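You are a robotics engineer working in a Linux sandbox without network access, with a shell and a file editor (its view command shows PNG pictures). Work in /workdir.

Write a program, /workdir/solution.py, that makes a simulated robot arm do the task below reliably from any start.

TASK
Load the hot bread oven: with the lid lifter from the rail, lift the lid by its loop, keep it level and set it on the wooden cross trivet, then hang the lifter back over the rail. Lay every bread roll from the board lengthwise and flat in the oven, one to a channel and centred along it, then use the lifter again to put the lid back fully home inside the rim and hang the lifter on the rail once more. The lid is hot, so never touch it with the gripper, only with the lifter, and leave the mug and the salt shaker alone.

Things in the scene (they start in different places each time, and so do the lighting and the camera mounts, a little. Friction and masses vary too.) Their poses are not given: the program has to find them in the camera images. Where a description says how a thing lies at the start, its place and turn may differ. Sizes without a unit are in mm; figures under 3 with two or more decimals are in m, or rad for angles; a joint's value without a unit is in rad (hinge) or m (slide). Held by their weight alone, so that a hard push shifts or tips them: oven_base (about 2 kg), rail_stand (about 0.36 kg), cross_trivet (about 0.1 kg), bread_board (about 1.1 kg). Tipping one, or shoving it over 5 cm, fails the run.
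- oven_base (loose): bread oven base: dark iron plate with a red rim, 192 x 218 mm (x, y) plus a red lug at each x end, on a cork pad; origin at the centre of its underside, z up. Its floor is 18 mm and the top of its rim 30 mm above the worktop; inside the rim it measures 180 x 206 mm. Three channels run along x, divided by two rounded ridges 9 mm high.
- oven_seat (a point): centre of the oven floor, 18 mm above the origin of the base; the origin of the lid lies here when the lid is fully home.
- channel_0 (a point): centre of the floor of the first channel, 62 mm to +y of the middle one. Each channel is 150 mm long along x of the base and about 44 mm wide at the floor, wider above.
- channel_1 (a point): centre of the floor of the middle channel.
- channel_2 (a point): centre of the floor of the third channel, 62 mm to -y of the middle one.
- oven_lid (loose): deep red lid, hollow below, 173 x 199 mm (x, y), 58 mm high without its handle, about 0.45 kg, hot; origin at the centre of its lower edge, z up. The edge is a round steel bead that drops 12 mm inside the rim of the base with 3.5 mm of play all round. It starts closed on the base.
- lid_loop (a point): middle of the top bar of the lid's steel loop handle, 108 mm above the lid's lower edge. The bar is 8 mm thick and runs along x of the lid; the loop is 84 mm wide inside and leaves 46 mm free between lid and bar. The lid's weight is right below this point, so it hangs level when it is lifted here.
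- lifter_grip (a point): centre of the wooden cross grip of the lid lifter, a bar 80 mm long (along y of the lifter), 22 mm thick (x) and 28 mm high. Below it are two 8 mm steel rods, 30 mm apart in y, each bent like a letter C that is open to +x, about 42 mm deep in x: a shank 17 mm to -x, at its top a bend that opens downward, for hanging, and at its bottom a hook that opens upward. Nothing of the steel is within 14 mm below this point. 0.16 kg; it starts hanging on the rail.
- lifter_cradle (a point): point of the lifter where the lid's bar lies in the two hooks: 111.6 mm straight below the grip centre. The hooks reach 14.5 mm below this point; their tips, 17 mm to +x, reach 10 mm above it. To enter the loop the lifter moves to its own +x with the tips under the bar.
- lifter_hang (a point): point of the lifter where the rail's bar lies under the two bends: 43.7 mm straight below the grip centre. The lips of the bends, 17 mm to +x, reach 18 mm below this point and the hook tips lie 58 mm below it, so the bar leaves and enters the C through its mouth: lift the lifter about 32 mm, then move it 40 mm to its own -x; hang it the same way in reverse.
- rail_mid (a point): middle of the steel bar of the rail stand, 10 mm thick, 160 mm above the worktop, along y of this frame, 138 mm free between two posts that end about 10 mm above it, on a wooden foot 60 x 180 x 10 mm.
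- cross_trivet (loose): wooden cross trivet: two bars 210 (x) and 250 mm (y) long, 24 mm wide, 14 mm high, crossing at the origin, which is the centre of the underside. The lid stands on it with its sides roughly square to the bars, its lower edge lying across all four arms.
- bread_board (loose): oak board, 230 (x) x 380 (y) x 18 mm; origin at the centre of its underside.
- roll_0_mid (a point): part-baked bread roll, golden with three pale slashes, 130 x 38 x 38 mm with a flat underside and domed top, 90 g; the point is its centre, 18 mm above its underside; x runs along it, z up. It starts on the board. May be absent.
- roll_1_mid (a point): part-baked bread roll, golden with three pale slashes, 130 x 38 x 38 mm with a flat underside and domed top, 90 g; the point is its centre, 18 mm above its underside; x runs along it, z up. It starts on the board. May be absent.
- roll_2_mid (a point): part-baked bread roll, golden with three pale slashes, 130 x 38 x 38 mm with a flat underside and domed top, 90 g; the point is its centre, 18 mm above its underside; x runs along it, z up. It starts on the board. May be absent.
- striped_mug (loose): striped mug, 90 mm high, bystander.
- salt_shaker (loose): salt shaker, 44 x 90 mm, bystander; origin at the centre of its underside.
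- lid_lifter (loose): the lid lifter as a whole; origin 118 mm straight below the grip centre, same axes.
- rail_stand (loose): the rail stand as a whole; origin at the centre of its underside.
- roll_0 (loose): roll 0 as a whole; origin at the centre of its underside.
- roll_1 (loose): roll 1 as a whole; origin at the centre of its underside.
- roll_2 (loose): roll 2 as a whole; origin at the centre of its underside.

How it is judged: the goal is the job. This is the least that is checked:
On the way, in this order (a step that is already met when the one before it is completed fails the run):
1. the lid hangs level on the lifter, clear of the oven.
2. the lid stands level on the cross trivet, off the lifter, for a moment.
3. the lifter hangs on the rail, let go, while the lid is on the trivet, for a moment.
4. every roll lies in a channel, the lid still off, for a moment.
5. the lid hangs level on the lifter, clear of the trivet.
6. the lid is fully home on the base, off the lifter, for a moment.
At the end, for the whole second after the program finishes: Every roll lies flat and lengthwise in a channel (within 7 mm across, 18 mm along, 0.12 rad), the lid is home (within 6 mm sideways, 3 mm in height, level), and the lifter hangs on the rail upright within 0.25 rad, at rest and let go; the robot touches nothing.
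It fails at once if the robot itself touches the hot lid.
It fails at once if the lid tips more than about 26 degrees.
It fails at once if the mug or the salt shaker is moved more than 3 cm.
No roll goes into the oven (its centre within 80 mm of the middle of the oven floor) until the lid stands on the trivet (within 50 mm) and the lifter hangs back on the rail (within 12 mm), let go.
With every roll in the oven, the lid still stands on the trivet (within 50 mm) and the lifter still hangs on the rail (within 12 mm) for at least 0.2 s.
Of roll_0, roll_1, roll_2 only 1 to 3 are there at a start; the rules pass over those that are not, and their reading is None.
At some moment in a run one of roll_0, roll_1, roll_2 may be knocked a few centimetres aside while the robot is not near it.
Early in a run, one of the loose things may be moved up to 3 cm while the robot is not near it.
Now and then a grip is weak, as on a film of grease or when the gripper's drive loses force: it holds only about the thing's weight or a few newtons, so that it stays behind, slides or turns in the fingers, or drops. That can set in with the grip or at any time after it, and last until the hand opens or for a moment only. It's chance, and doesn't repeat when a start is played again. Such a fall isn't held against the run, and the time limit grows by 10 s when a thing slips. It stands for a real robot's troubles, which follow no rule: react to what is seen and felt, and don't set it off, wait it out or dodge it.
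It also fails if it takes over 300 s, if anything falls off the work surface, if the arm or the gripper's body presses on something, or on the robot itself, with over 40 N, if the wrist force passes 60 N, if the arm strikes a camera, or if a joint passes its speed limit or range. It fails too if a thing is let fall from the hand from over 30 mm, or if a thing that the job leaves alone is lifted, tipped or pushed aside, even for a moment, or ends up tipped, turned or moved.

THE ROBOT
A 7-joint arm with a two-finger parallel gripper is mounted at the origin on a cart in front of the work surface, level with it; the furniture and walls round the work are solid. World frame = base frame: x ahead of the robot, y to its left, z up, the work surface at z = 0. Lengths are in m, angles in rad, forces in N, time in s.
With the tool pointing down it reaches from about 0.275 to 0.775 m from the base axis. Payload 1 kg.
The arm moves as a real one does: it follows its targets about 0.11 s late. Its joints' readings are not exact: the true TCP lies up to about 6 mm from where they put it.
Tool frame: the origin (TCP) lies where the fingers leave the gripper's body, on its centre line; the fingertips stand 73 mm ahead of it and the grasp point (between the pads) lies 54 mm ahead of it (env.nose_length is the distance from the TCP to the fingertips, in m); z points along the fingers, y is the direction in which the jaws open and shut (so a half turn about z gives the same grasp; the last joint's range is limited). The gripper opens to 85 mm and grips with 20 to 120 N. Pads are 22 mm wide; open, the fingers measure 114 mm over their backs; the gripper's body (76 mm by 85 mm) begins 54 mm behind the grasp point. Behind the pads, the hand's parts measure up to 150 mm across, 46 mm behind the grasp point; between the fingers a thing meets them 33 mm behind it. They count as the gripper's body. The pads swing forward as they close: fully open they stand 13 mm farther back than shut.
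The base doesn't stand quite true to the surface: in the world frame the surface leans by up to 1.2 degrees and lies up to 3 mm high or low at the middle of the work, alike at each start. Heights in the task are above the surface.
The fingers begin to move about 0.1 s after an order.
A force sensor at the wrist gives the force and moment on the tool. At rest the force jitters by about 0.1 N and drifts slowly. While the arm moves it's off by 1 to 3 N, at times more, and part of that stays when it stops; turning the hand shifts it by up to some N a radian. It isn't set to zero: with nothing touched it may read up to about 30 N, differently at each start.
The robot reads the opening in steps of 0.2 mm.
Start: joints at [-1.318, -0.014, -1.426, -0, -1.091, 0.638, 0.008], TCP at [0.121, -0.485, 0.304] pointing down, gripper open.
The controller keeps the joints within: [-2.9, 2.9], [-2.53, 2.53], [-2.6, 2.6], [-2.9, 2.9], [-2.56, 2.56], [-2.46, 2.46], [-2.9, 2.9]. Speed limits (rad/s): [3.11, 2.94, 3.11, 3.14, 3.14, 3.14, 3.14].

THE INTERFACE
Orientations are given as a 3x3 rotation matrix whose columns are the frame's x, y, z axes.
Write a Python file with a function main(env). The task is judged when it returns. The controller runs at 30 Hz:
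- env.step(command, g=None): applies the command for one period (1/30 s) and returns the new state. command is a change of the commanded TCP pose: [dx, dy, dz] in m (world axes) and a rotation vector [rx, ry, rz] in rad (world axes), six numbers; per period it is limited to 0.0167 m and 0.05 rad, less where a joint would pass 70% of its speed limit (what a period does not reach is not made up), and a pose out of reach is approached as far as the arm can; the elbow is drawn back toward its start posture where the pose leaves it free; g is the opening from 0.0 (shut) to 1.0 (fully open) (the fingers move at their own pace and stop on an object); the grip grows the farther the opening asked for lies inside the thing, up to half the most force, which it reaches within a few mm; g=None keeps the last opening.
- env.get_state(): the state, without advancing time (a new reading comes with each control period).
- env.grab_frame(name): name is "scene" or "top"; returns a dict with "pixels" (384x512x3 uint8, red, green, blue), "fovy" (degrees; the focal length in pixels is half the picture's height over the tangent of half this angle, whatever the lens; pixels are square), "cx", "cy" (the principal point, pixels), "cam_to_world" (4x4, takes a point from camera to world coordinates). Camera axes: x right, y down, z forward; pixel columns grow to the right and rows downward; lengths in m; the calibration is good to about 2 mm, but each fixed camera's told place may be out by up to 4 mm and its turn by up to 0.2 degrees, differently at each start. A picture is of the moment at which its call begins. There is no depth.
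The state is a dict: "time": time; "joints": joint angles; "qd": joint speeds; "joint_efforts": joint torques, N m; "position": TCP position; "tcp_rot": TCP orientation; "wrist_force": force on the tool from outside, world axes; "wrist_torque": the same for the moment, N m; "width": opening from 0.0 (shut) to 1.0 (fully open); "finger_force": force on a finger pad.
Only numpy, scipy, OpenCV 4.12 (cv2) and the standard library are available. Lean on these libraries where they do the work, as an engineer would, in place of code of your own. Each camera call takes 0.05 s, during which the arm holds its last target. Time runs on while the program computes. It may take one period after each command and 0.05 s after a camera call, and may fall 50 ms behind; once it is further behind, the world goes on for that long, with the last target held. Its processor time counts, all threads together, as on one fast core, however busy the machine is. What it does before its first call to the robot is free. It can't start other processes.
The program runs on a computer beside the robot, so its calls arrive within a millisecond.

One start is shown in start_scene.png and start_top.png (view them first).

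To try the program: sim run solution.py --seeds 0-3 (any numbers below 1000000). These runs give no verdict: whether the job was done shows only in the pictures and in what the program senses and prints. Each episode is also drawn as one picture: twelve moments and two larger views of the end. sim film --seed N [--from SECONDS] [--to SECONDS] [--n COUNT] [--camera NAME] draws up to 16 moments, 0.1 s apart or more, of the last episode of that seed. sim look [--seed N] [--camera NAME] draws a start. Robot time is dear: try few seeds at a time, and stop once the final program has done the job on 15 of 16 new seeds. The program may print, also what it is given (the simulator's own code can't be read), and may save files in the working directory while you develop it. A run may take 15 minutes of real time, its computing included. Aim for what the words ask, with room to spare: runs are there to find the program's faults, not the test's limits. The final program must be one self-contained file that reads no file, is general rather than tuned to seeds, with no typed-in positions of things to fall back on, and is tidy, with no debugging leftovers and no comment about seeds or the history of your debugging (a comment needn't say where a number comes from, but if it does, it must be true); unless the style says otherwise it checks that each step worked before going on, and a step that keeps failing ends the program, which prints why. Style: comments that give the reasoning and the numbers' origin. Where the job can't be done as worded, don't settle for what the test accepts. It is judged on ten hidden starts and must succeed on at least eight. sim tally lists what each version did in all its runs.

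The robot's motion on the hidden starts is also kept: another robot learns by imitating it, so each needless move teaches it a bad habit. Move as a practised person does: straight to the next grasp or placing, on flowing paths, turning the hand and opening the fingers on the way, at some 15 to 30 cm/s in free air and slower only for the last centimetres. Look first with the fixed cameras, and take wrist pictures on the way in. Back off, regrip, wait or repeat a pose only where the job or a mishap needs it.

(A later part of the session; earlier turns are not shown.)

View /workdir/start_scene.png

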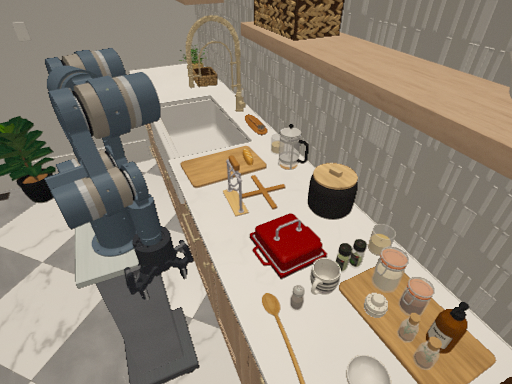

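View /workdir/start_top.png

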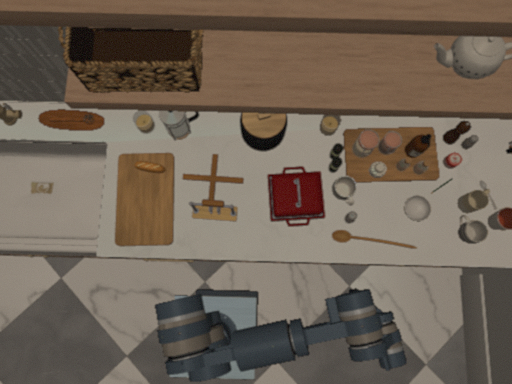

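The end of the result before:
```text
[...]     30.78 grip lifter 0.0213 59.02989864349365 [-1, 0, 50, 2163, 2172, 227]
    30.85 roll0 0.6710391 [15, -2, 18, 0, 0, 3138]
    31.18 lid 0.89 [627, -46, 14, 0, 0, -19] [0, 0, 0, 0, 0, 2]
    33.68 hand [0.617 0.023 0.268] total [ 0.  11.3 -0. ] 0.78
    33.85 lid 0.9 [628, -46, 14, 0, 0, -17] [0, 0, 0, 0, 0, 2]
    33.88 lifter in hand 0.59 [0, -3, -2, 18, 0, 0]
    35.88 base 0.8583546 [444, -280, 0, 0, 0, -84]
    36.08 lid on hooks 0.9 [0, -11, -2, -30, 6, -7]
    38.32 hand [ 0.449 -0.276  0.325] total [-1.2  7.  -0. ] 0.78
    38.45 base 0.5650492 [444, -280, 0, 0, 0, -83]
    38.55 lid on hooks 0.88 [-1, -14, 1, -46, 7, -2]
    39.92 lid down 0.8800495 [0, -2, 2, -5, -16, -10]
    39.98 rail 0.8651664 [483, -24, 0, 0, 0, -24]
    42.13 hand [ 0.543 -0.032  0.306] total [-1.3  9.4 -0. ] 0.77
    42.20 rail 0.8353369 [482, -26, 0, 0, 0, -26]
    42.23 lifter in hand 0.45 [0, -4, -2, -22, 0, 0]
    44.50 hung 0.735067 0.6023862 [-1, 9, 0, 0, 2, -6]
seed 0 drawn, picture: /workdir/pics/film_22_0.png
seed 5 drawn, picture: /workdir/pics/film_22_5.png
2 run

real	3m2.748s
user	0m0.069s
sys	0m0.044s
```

View /workdir/pics/film_22_0.png

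View /workdir/pics/film_22_5.png

```bash
cd /workdir; export OMP_NUM_THREADS=1; cat > tr.py <<'E'
import pickle,sys,numpy as np
np.set_printoptions(precision=1,suppress=True,linewidth=200)
d=pickle.load(open(f'data/r{sys.argv[1]}.pkl','rb')); a,b=map(float,sys.argv[2:4]); k=int(sys.argv[4]) if len(sys.argv)>4 else 3
L=[l for l in d['log'] if a<=l['time']<=b]
for l in L[::k]: print('%.2f'%l['time'],l['position']*1000,'F',l['wrist_force'],'M',l['wrist_torque']*100,'w %.1f ff %.1f'%(l['width']*85,l['finger_force']))
E
python3 tr.py 0 50.6 61 4
```

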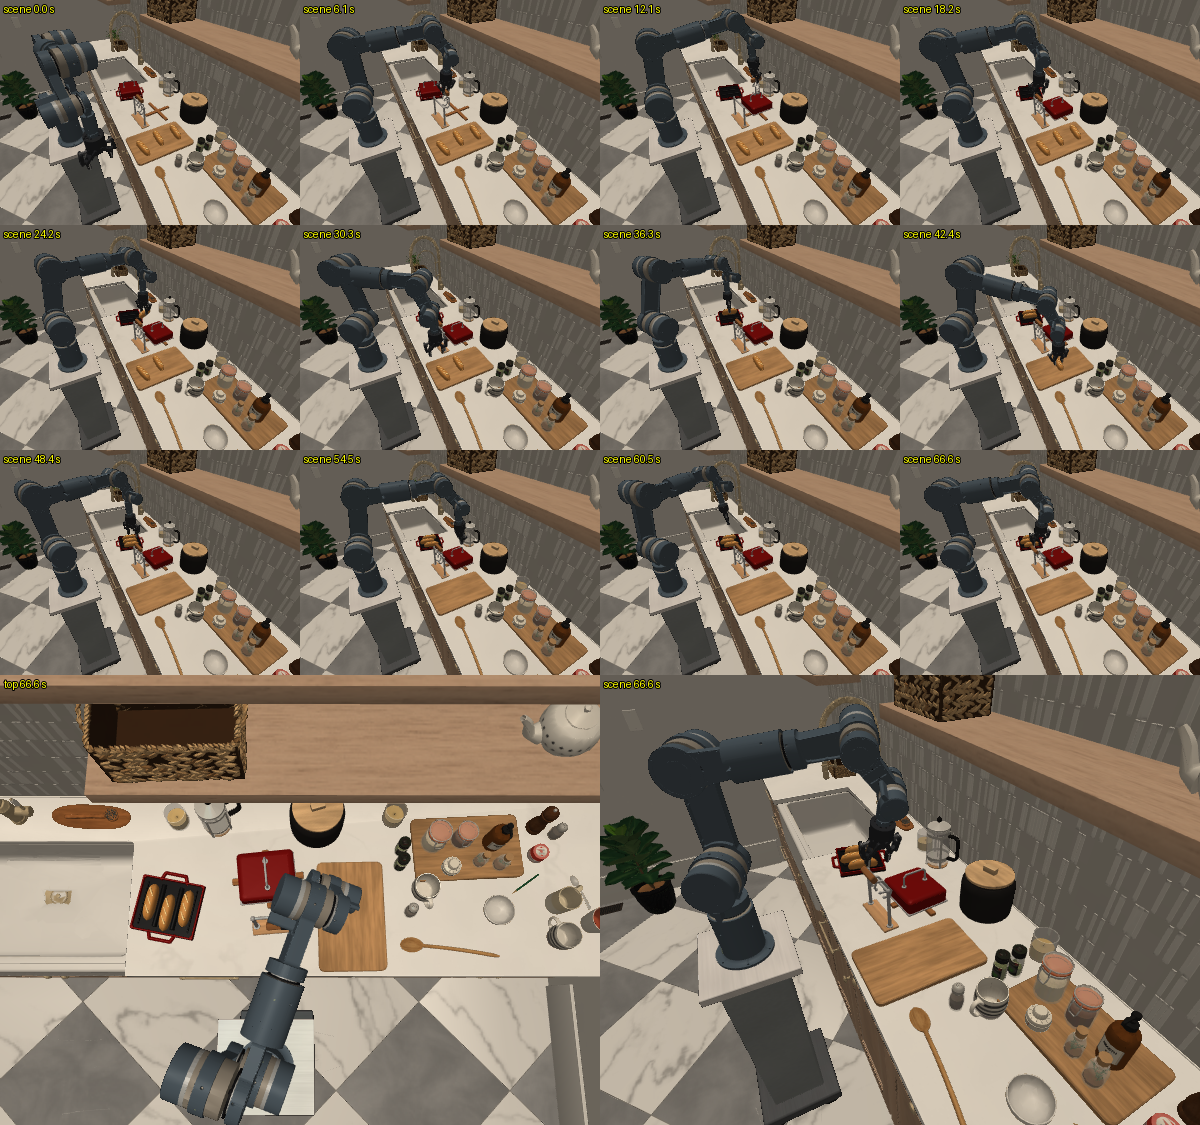

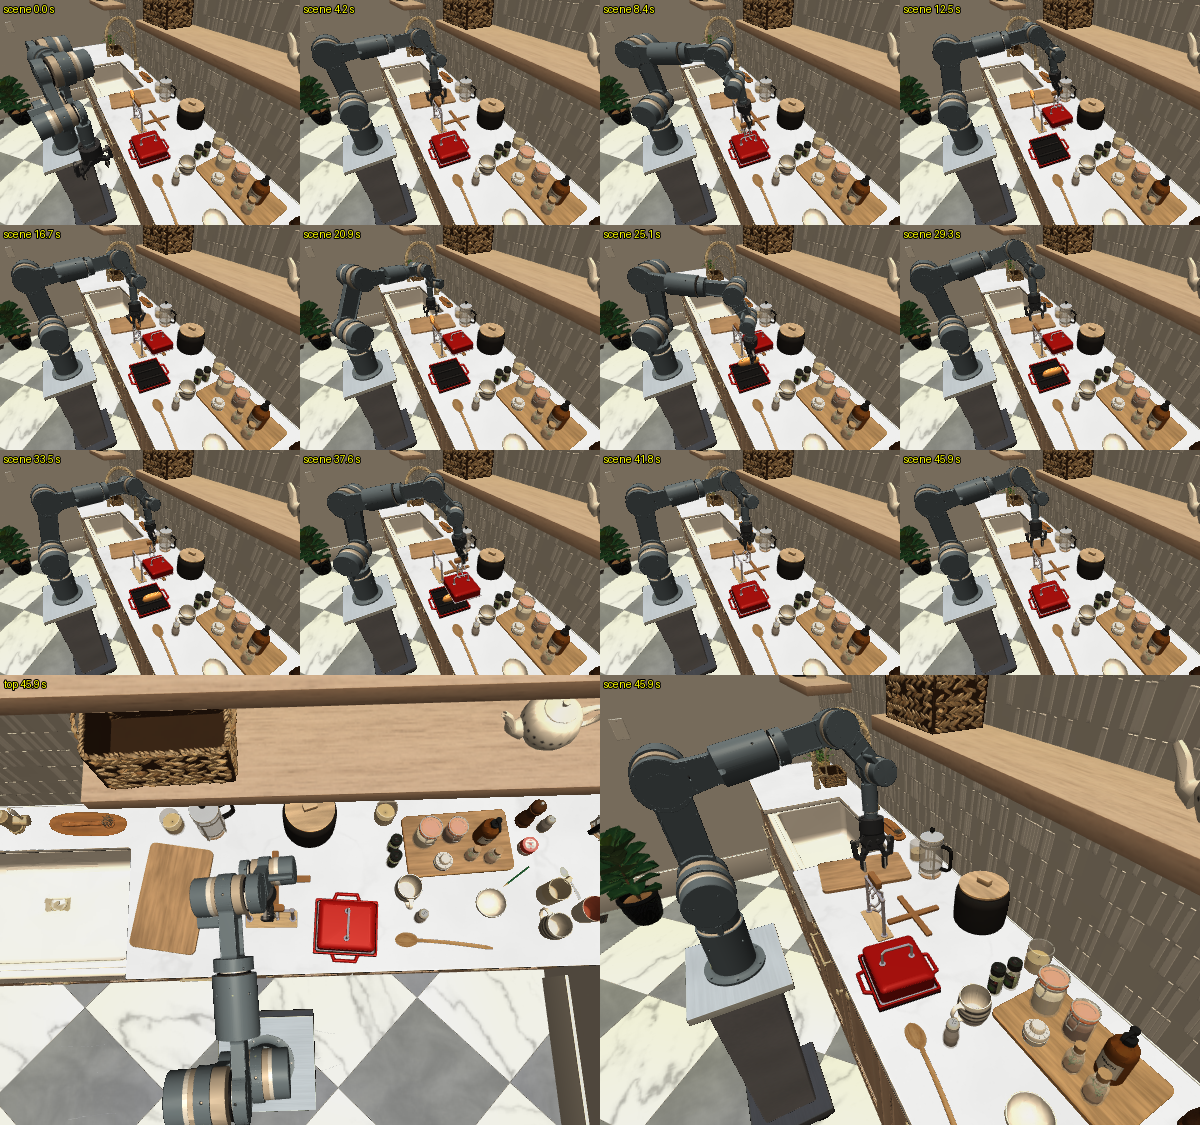

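```text
50.62 [463.7 -59.  259.5] F [ -1.1  -6.7 -10.4] M [-41.1  -7.3   7.7] w 70.1 ff 0.0
50.75 [464.  -59.1 258.6] F [-0.6 -7.  -9.9] M [-40.   -7.4   6.5] w 61.8 ff 0.0
50.88 [464.1 -59.1 258.6] F [ -0.8  -7.  -10. ] M [-42.2  -7.1   6.8] w 42.0 ff 0.0
51.02 [464.  -59.5 258.6] F [-0.9 -6.9 -8.3] M [-40.6 -64.2   3.2] w 21.9 ff 13.4
51.15 [464.4 -59.6 258.6] F [-0.3 -6.8 -7.6] M [-24.7 -17.6   7.6] w 21.3 ff 59.4
51.28 [464.5 -59.8 258.6] F [ 0.1 -6.7 -9.9] M [-34.6 -25.    6. ] w 21.7 ff 15.1
51.52 [464.5 -59.9 263.4] F [  0.7  -6.8 -11. ] M [-40.2 -28.8   5.2] w 21.7 ff 7.4
51.65 [463.7 -59.8 271.7] F [ -0.1  -6.9 -11.3] M [-40.4 -23.7   5.9] w 21.7 ff 5.6
51.78 [464.3 -60.  285.4] F [ -0.2  -6.7 -10.6] M [-39.4 -25.    5.1] w 21.7 ff 8.4
51.92 [465.1 -60.3 296.5] F [ -1.   -7.  -10.3] M [-40.4  -7.7   7.8] w 18.1 ff 0.0
52.05 [470.6 -60.9 302.9] F [-1.8 -7.2 -9.7] M [-41.1  -3.2   7.2] w 0.2 ff 0.0
52.18 [485.  -59.8 301.3] F [ -0.4  -6.7 -10.4] M [-39.6  -8.    7. ] w 0.0 ff 0.0
52.32 [499.3 -58.3 299.5] F [-0.9 -7.5 -9.8] M [-40.4  -9.2   7.3] w 0.0 ff 0.0
52.45 [508.9 -57.1 298.9] F [-0.7 -7.4 -8.9] M [-39.7  -8.7   6.6] w 0.0 ff 0.0
52.58 [514.1 -57.  298. ] F [-1.4 -7.1 -9.8] M [-41.4  -4.8   7.9] w 0.0 ff 0.0
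52.72 [521.2 -57.6 296.4] F [-2.  -5.5 -9.9] M [-39.7   0.6   6.7] w 0.0 ff 0.0
52.85 [532.5 -59.4 293.8] F [-1.7 -5.6 -9.5] M [-40.    5.4   7. ] w 0.0 ff 0.0
52.98 [545.4 -61.7 290.7] F [-4.  -5.9 -9.3] M [-37.4   9.7   7.8] w 0.0 ff 0.0
53.12 [558.5 -63.4 287.7] F [-4.4 -3.9 -9.4] M [-33.7  16.3   6.7] w 0.0 ff 0.0
53.25 [571.3 -66.8 284.6] F [-4.5 -4.1 -9.4] M [-32.2  21.3   5.6] w 0.0 ff 0.0
53.38 [584.3 -69.9 281.4] F [ -5.4  -1.4 -10. ] M [-27.7  25.1   6.8] w 0.0 ff 0.0
53.52 [597.2 -72.9 278.4] F [ -5.2  -1.7 -10.2] M [-22.4  28.4   7.1] w 0.0 ff 0.0
53.65 [609.  -75.4 275.5] F [-3.8  0.7 -9.7] M [-17.5  30.    5.9] w 0.0 ff 0.0
53.78 [617.5 -77.1 273.3] F [ -4.3   0.6 -10. ] M [-14.8  29.7   5. ] w 0.0 ff 0.0
54.02 [622.6 -76.4 271.9] F [-4.6  1.  -9.7] M [-12.8  32.    6.3] w 0.0 ff 0.0
54.15 [624.3 -73.1 272. ] F [-4.3  0.7 -9.3] M [-13.4  31.9   6. ] w 0.0 ff 0.0
54.28 [624.2 -66.1 268.7] F [-4.   1.2 -9.7] M [-10.4  32.    6.7] w 0.0 ff 0.0
54.42 [623.  -59.3 266.6] F [-4.1  1.4 -9.7] M [-10.7  30.8   6.4] w 0.0 ff 0.0
54.55 [621.2 -54.  265.4] F [ -4.2   1.  -10. ] M [-9.6 30.8  6.6] w 0.0 ff 0.0
54.68 [615.  -50.4 261.1] F [ -4.7   1.  -10.1] M [-12.   35.6   4.9] w 0.0 ff 0.0
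54.82 [611.1 -41.9 259.3] F [ -4.5   0.5 -10.3] M [-13.6  36.1   5.9] w 0.0 ff 0.0
54.95 [611.4 -29.  260.5] F [ -4.5   1.  -10.2] M [-10.6  33.8   6.7] w 0.0 ff 0.0
55.08 [610.2 -17.2 260.4] F [-5.   1.4 -9.9] M [-11.5  35.8   6.9] w 0.0 ff 0.0
55.22 [609.1 -11.2 261.8] F [ -4.2   1.4 -10.4] M [-9.5 35.   6.2] w 0.0 ff 0.0
55.35 [607.4 -10.7 265. ] F [ -4.6   0.5 -10.6] M [-11.6  36.5   4.8] w 0.0 ff 0.0
55.48 [608.4 -10.9 274.2] F [-4.5  1.2 -9.4] M [-11.1  34.4   6.6] w 0.0 ff 0.0
55.62 [608.9 -10.9 282.8] F [-4.4  1.  -9.9] M [-11.7  34.3   5.9] w 0.0 ff 0.0
55.75 [608.7 -10.9 289.8] F [ -4.5   1.4 -10.2] M [-11.6  35.5   5.8] w 0.0 ff 0.0
55.88 [608.6 -10.9 297. ] F [ -4.6   1.4 -10.5] M [-11.7  35.3   5.8] w 0.0 ff 0.0
56.07 [608.7 -10.9 307. ] F [-4.5  0.9 -9.5] M [-11.2  35.2   6.8] w 0.0 ff 0.0
56.25 [608.1 -11.  311.5] F [ -4.4   1.  -10.6] M [-11.8  34.1   5.8] w 0.0 ff 0.0
56.38 [608.2 -11.2 317.6] F [-4.1  1.2 -9.7] M [-10.7  33.2   6. ] w 0.0 ff 0.0
56.52 [608.2 -10.6 321.4] F [ -4.3   0.4 -10.2] M [-14.9  34.5   6.2] w 0.0 ff 0.0
56.65 [607.   -0.5 324.3] F [-3.7  1.8 -9.8] M [-13.8  34.9   4.9] w 0.0 ff 0.0
56.78 [603.8  16.5 324.2] F [-4.   0.1 -9.8] M [-12.1  34.7   5.1] w 0.0 ff 0.0
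56.92 [600.2  37.2 324.5] F [ -3.7   1.3 -10.5] M [-11.6  34.4   5.2] w 0.0 ff 0.0
57.05 [596.2  61.9 325.6] F [-4.9  1.9 -9.7] M [-11.   33.8   5.4] w 0.0 ff 0.0
57.18 [591.8  88.4 326.6] F [ -4.2   2.1 -10.6] M [-7.4 36.3  6. ] w 0.0 ff 0.0
57.32 [587.1 114.8 327. ] F [-4.5  1.3 -9. ] M [-6.4 33.   6.9] w 0.0 ff 0.0
57.45 [581.6 140.9 327.4] F [ -3.5   1.7 -11.1] M [-6.1 36.7  5.5] w 0.0 ff 0.0
57.58 [575.8 166.8 329.7] F [-3.8  2.1 -9.3] M [-6.1 35.7  7. ] w 0.0 ff 0.0
57.72 [568.5 192.2 330.2] F [ -4.8   2.  -10.5] M [-4.6 35.9  6.9] w 0.0 ff 0.0
57.85 [559.3 217.2 330.4] F [-4.1  1.5 -9.9] M [-4.5 34.7  6.5] w 0.0 ff 0.0
57.98 [548.9 241.9 330.8] F [-3.   3.1 -9.3] M [-3.4 35.6  7.4] w 0.0 ff 0.0
58.12 [536.9 265.6 330.8] F [-3.5  3.1 -9.6] M [-1.9 36.3  6.2] w 0.0 ff 0.0
58.25 [524.8 287.7 328.4] F [-4.   3.7 -9.7] M [ 0.5 37.4  6.6] w 0.0 ff 0.0
58.38 [515.3 306.2 327.5] F [-3.8  3.6 -9. ] M [ 0.7 34.8  6. ] w 0.0 ff 0.0
58.52 [508.3 319.6 326.9] F [-4.5  2.6 -9.9] M [ 1.5 36.6  6. ] w 0.0 ff 0.0
58.75 [505.8 328.6 322.6] F [ -3.7   2.8 -10. ] M [ 0.8 34.4  6.7] w 0.0 ff 0.0
58.88 [506.7 329.6 320.8] F [-3.1  2.8 -9.7] M [ 0.7 33.5  5.9] w 0.0 ff 0.0
59.02 [506.4 329.7 314.7] F [-3.8  2.9 -9.6] M [ 0.4 35.8  6.9] w 0.0 ff 0.0
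59.15 [506.  329.7 312. ] F [-3.6  2.9 -9.8] M [ 0.2 34.2  6.2] w 0.0 ff 0.0
59.28 [506.7 330.6 310.2] F [ -3.9   3.  -10. ] M [ 0.1 36.6  7. ] w 0.0 ff 0.0
59.42 [510.4 334.2 309.2] F [ -3.8   2.8 -10.1] M [ 0.1 37.   5.8] w 0.0 ff 0.0
59.55 [515.  338.4 309.7] F [-3.7  2.9 -9.6] M [ 2.1 31.9  7.8] w 0.0 ff 0.0
59.68 [516.1 339.5 307.1] F [-3.4  3.1 -9.5] M [ 1.  35.8  6.4] w 0.0 ff 0.0
59.82 [516.2 340.1 301. ] F [-4.3  2.9 -9.8] M [ 0.8 34.3  6.5] w 0.0 ff 0.0
59.95 [515.3 339.8 292.3] F [ -3.9   2.6 -10.2] M [ 0.8 34.4  6.3] w 0.0 ff 0.0
60.08 [515.3 340.  284.8] F [ -3.4   2.3 -10. ] M [ 0.8 34.6  6.8] w 0.0 ff 0.0
60.32 [515.1 340.1 275.7] F [-3.7  3.  -9.8] M [ 0.  35.6  6.3] w 0.0 ff 0.0
60.45 [515.6 340.5 271.6] F [-3.8  3.1 -9.4] M [ 1.6 32.9  5.7] w 0.0 ff 0.0
60.58 [514.1 338.5 263.3] F [ -3.8   3.4 -10.7] M [ 4.9 36.   7. ] w 0.0 ff 0.0
60.72 [512.7 328.8 260.4] F [ -3.6   3.2 -10.6] M [ 0.7 34.5  7.5] w 0.0 ff 0.0
60.85 [511.2 315.8 263.7] F [-3.2  2.8 -9.9] M [ 0.1 33.3  5.9] w 0.0 ff 0.0
60.98 [509.4 304.  265.5] F [-3.1  2.6 -9.7] M [-0.1 34.5  4.4] w 0.0 ff 0.0
```

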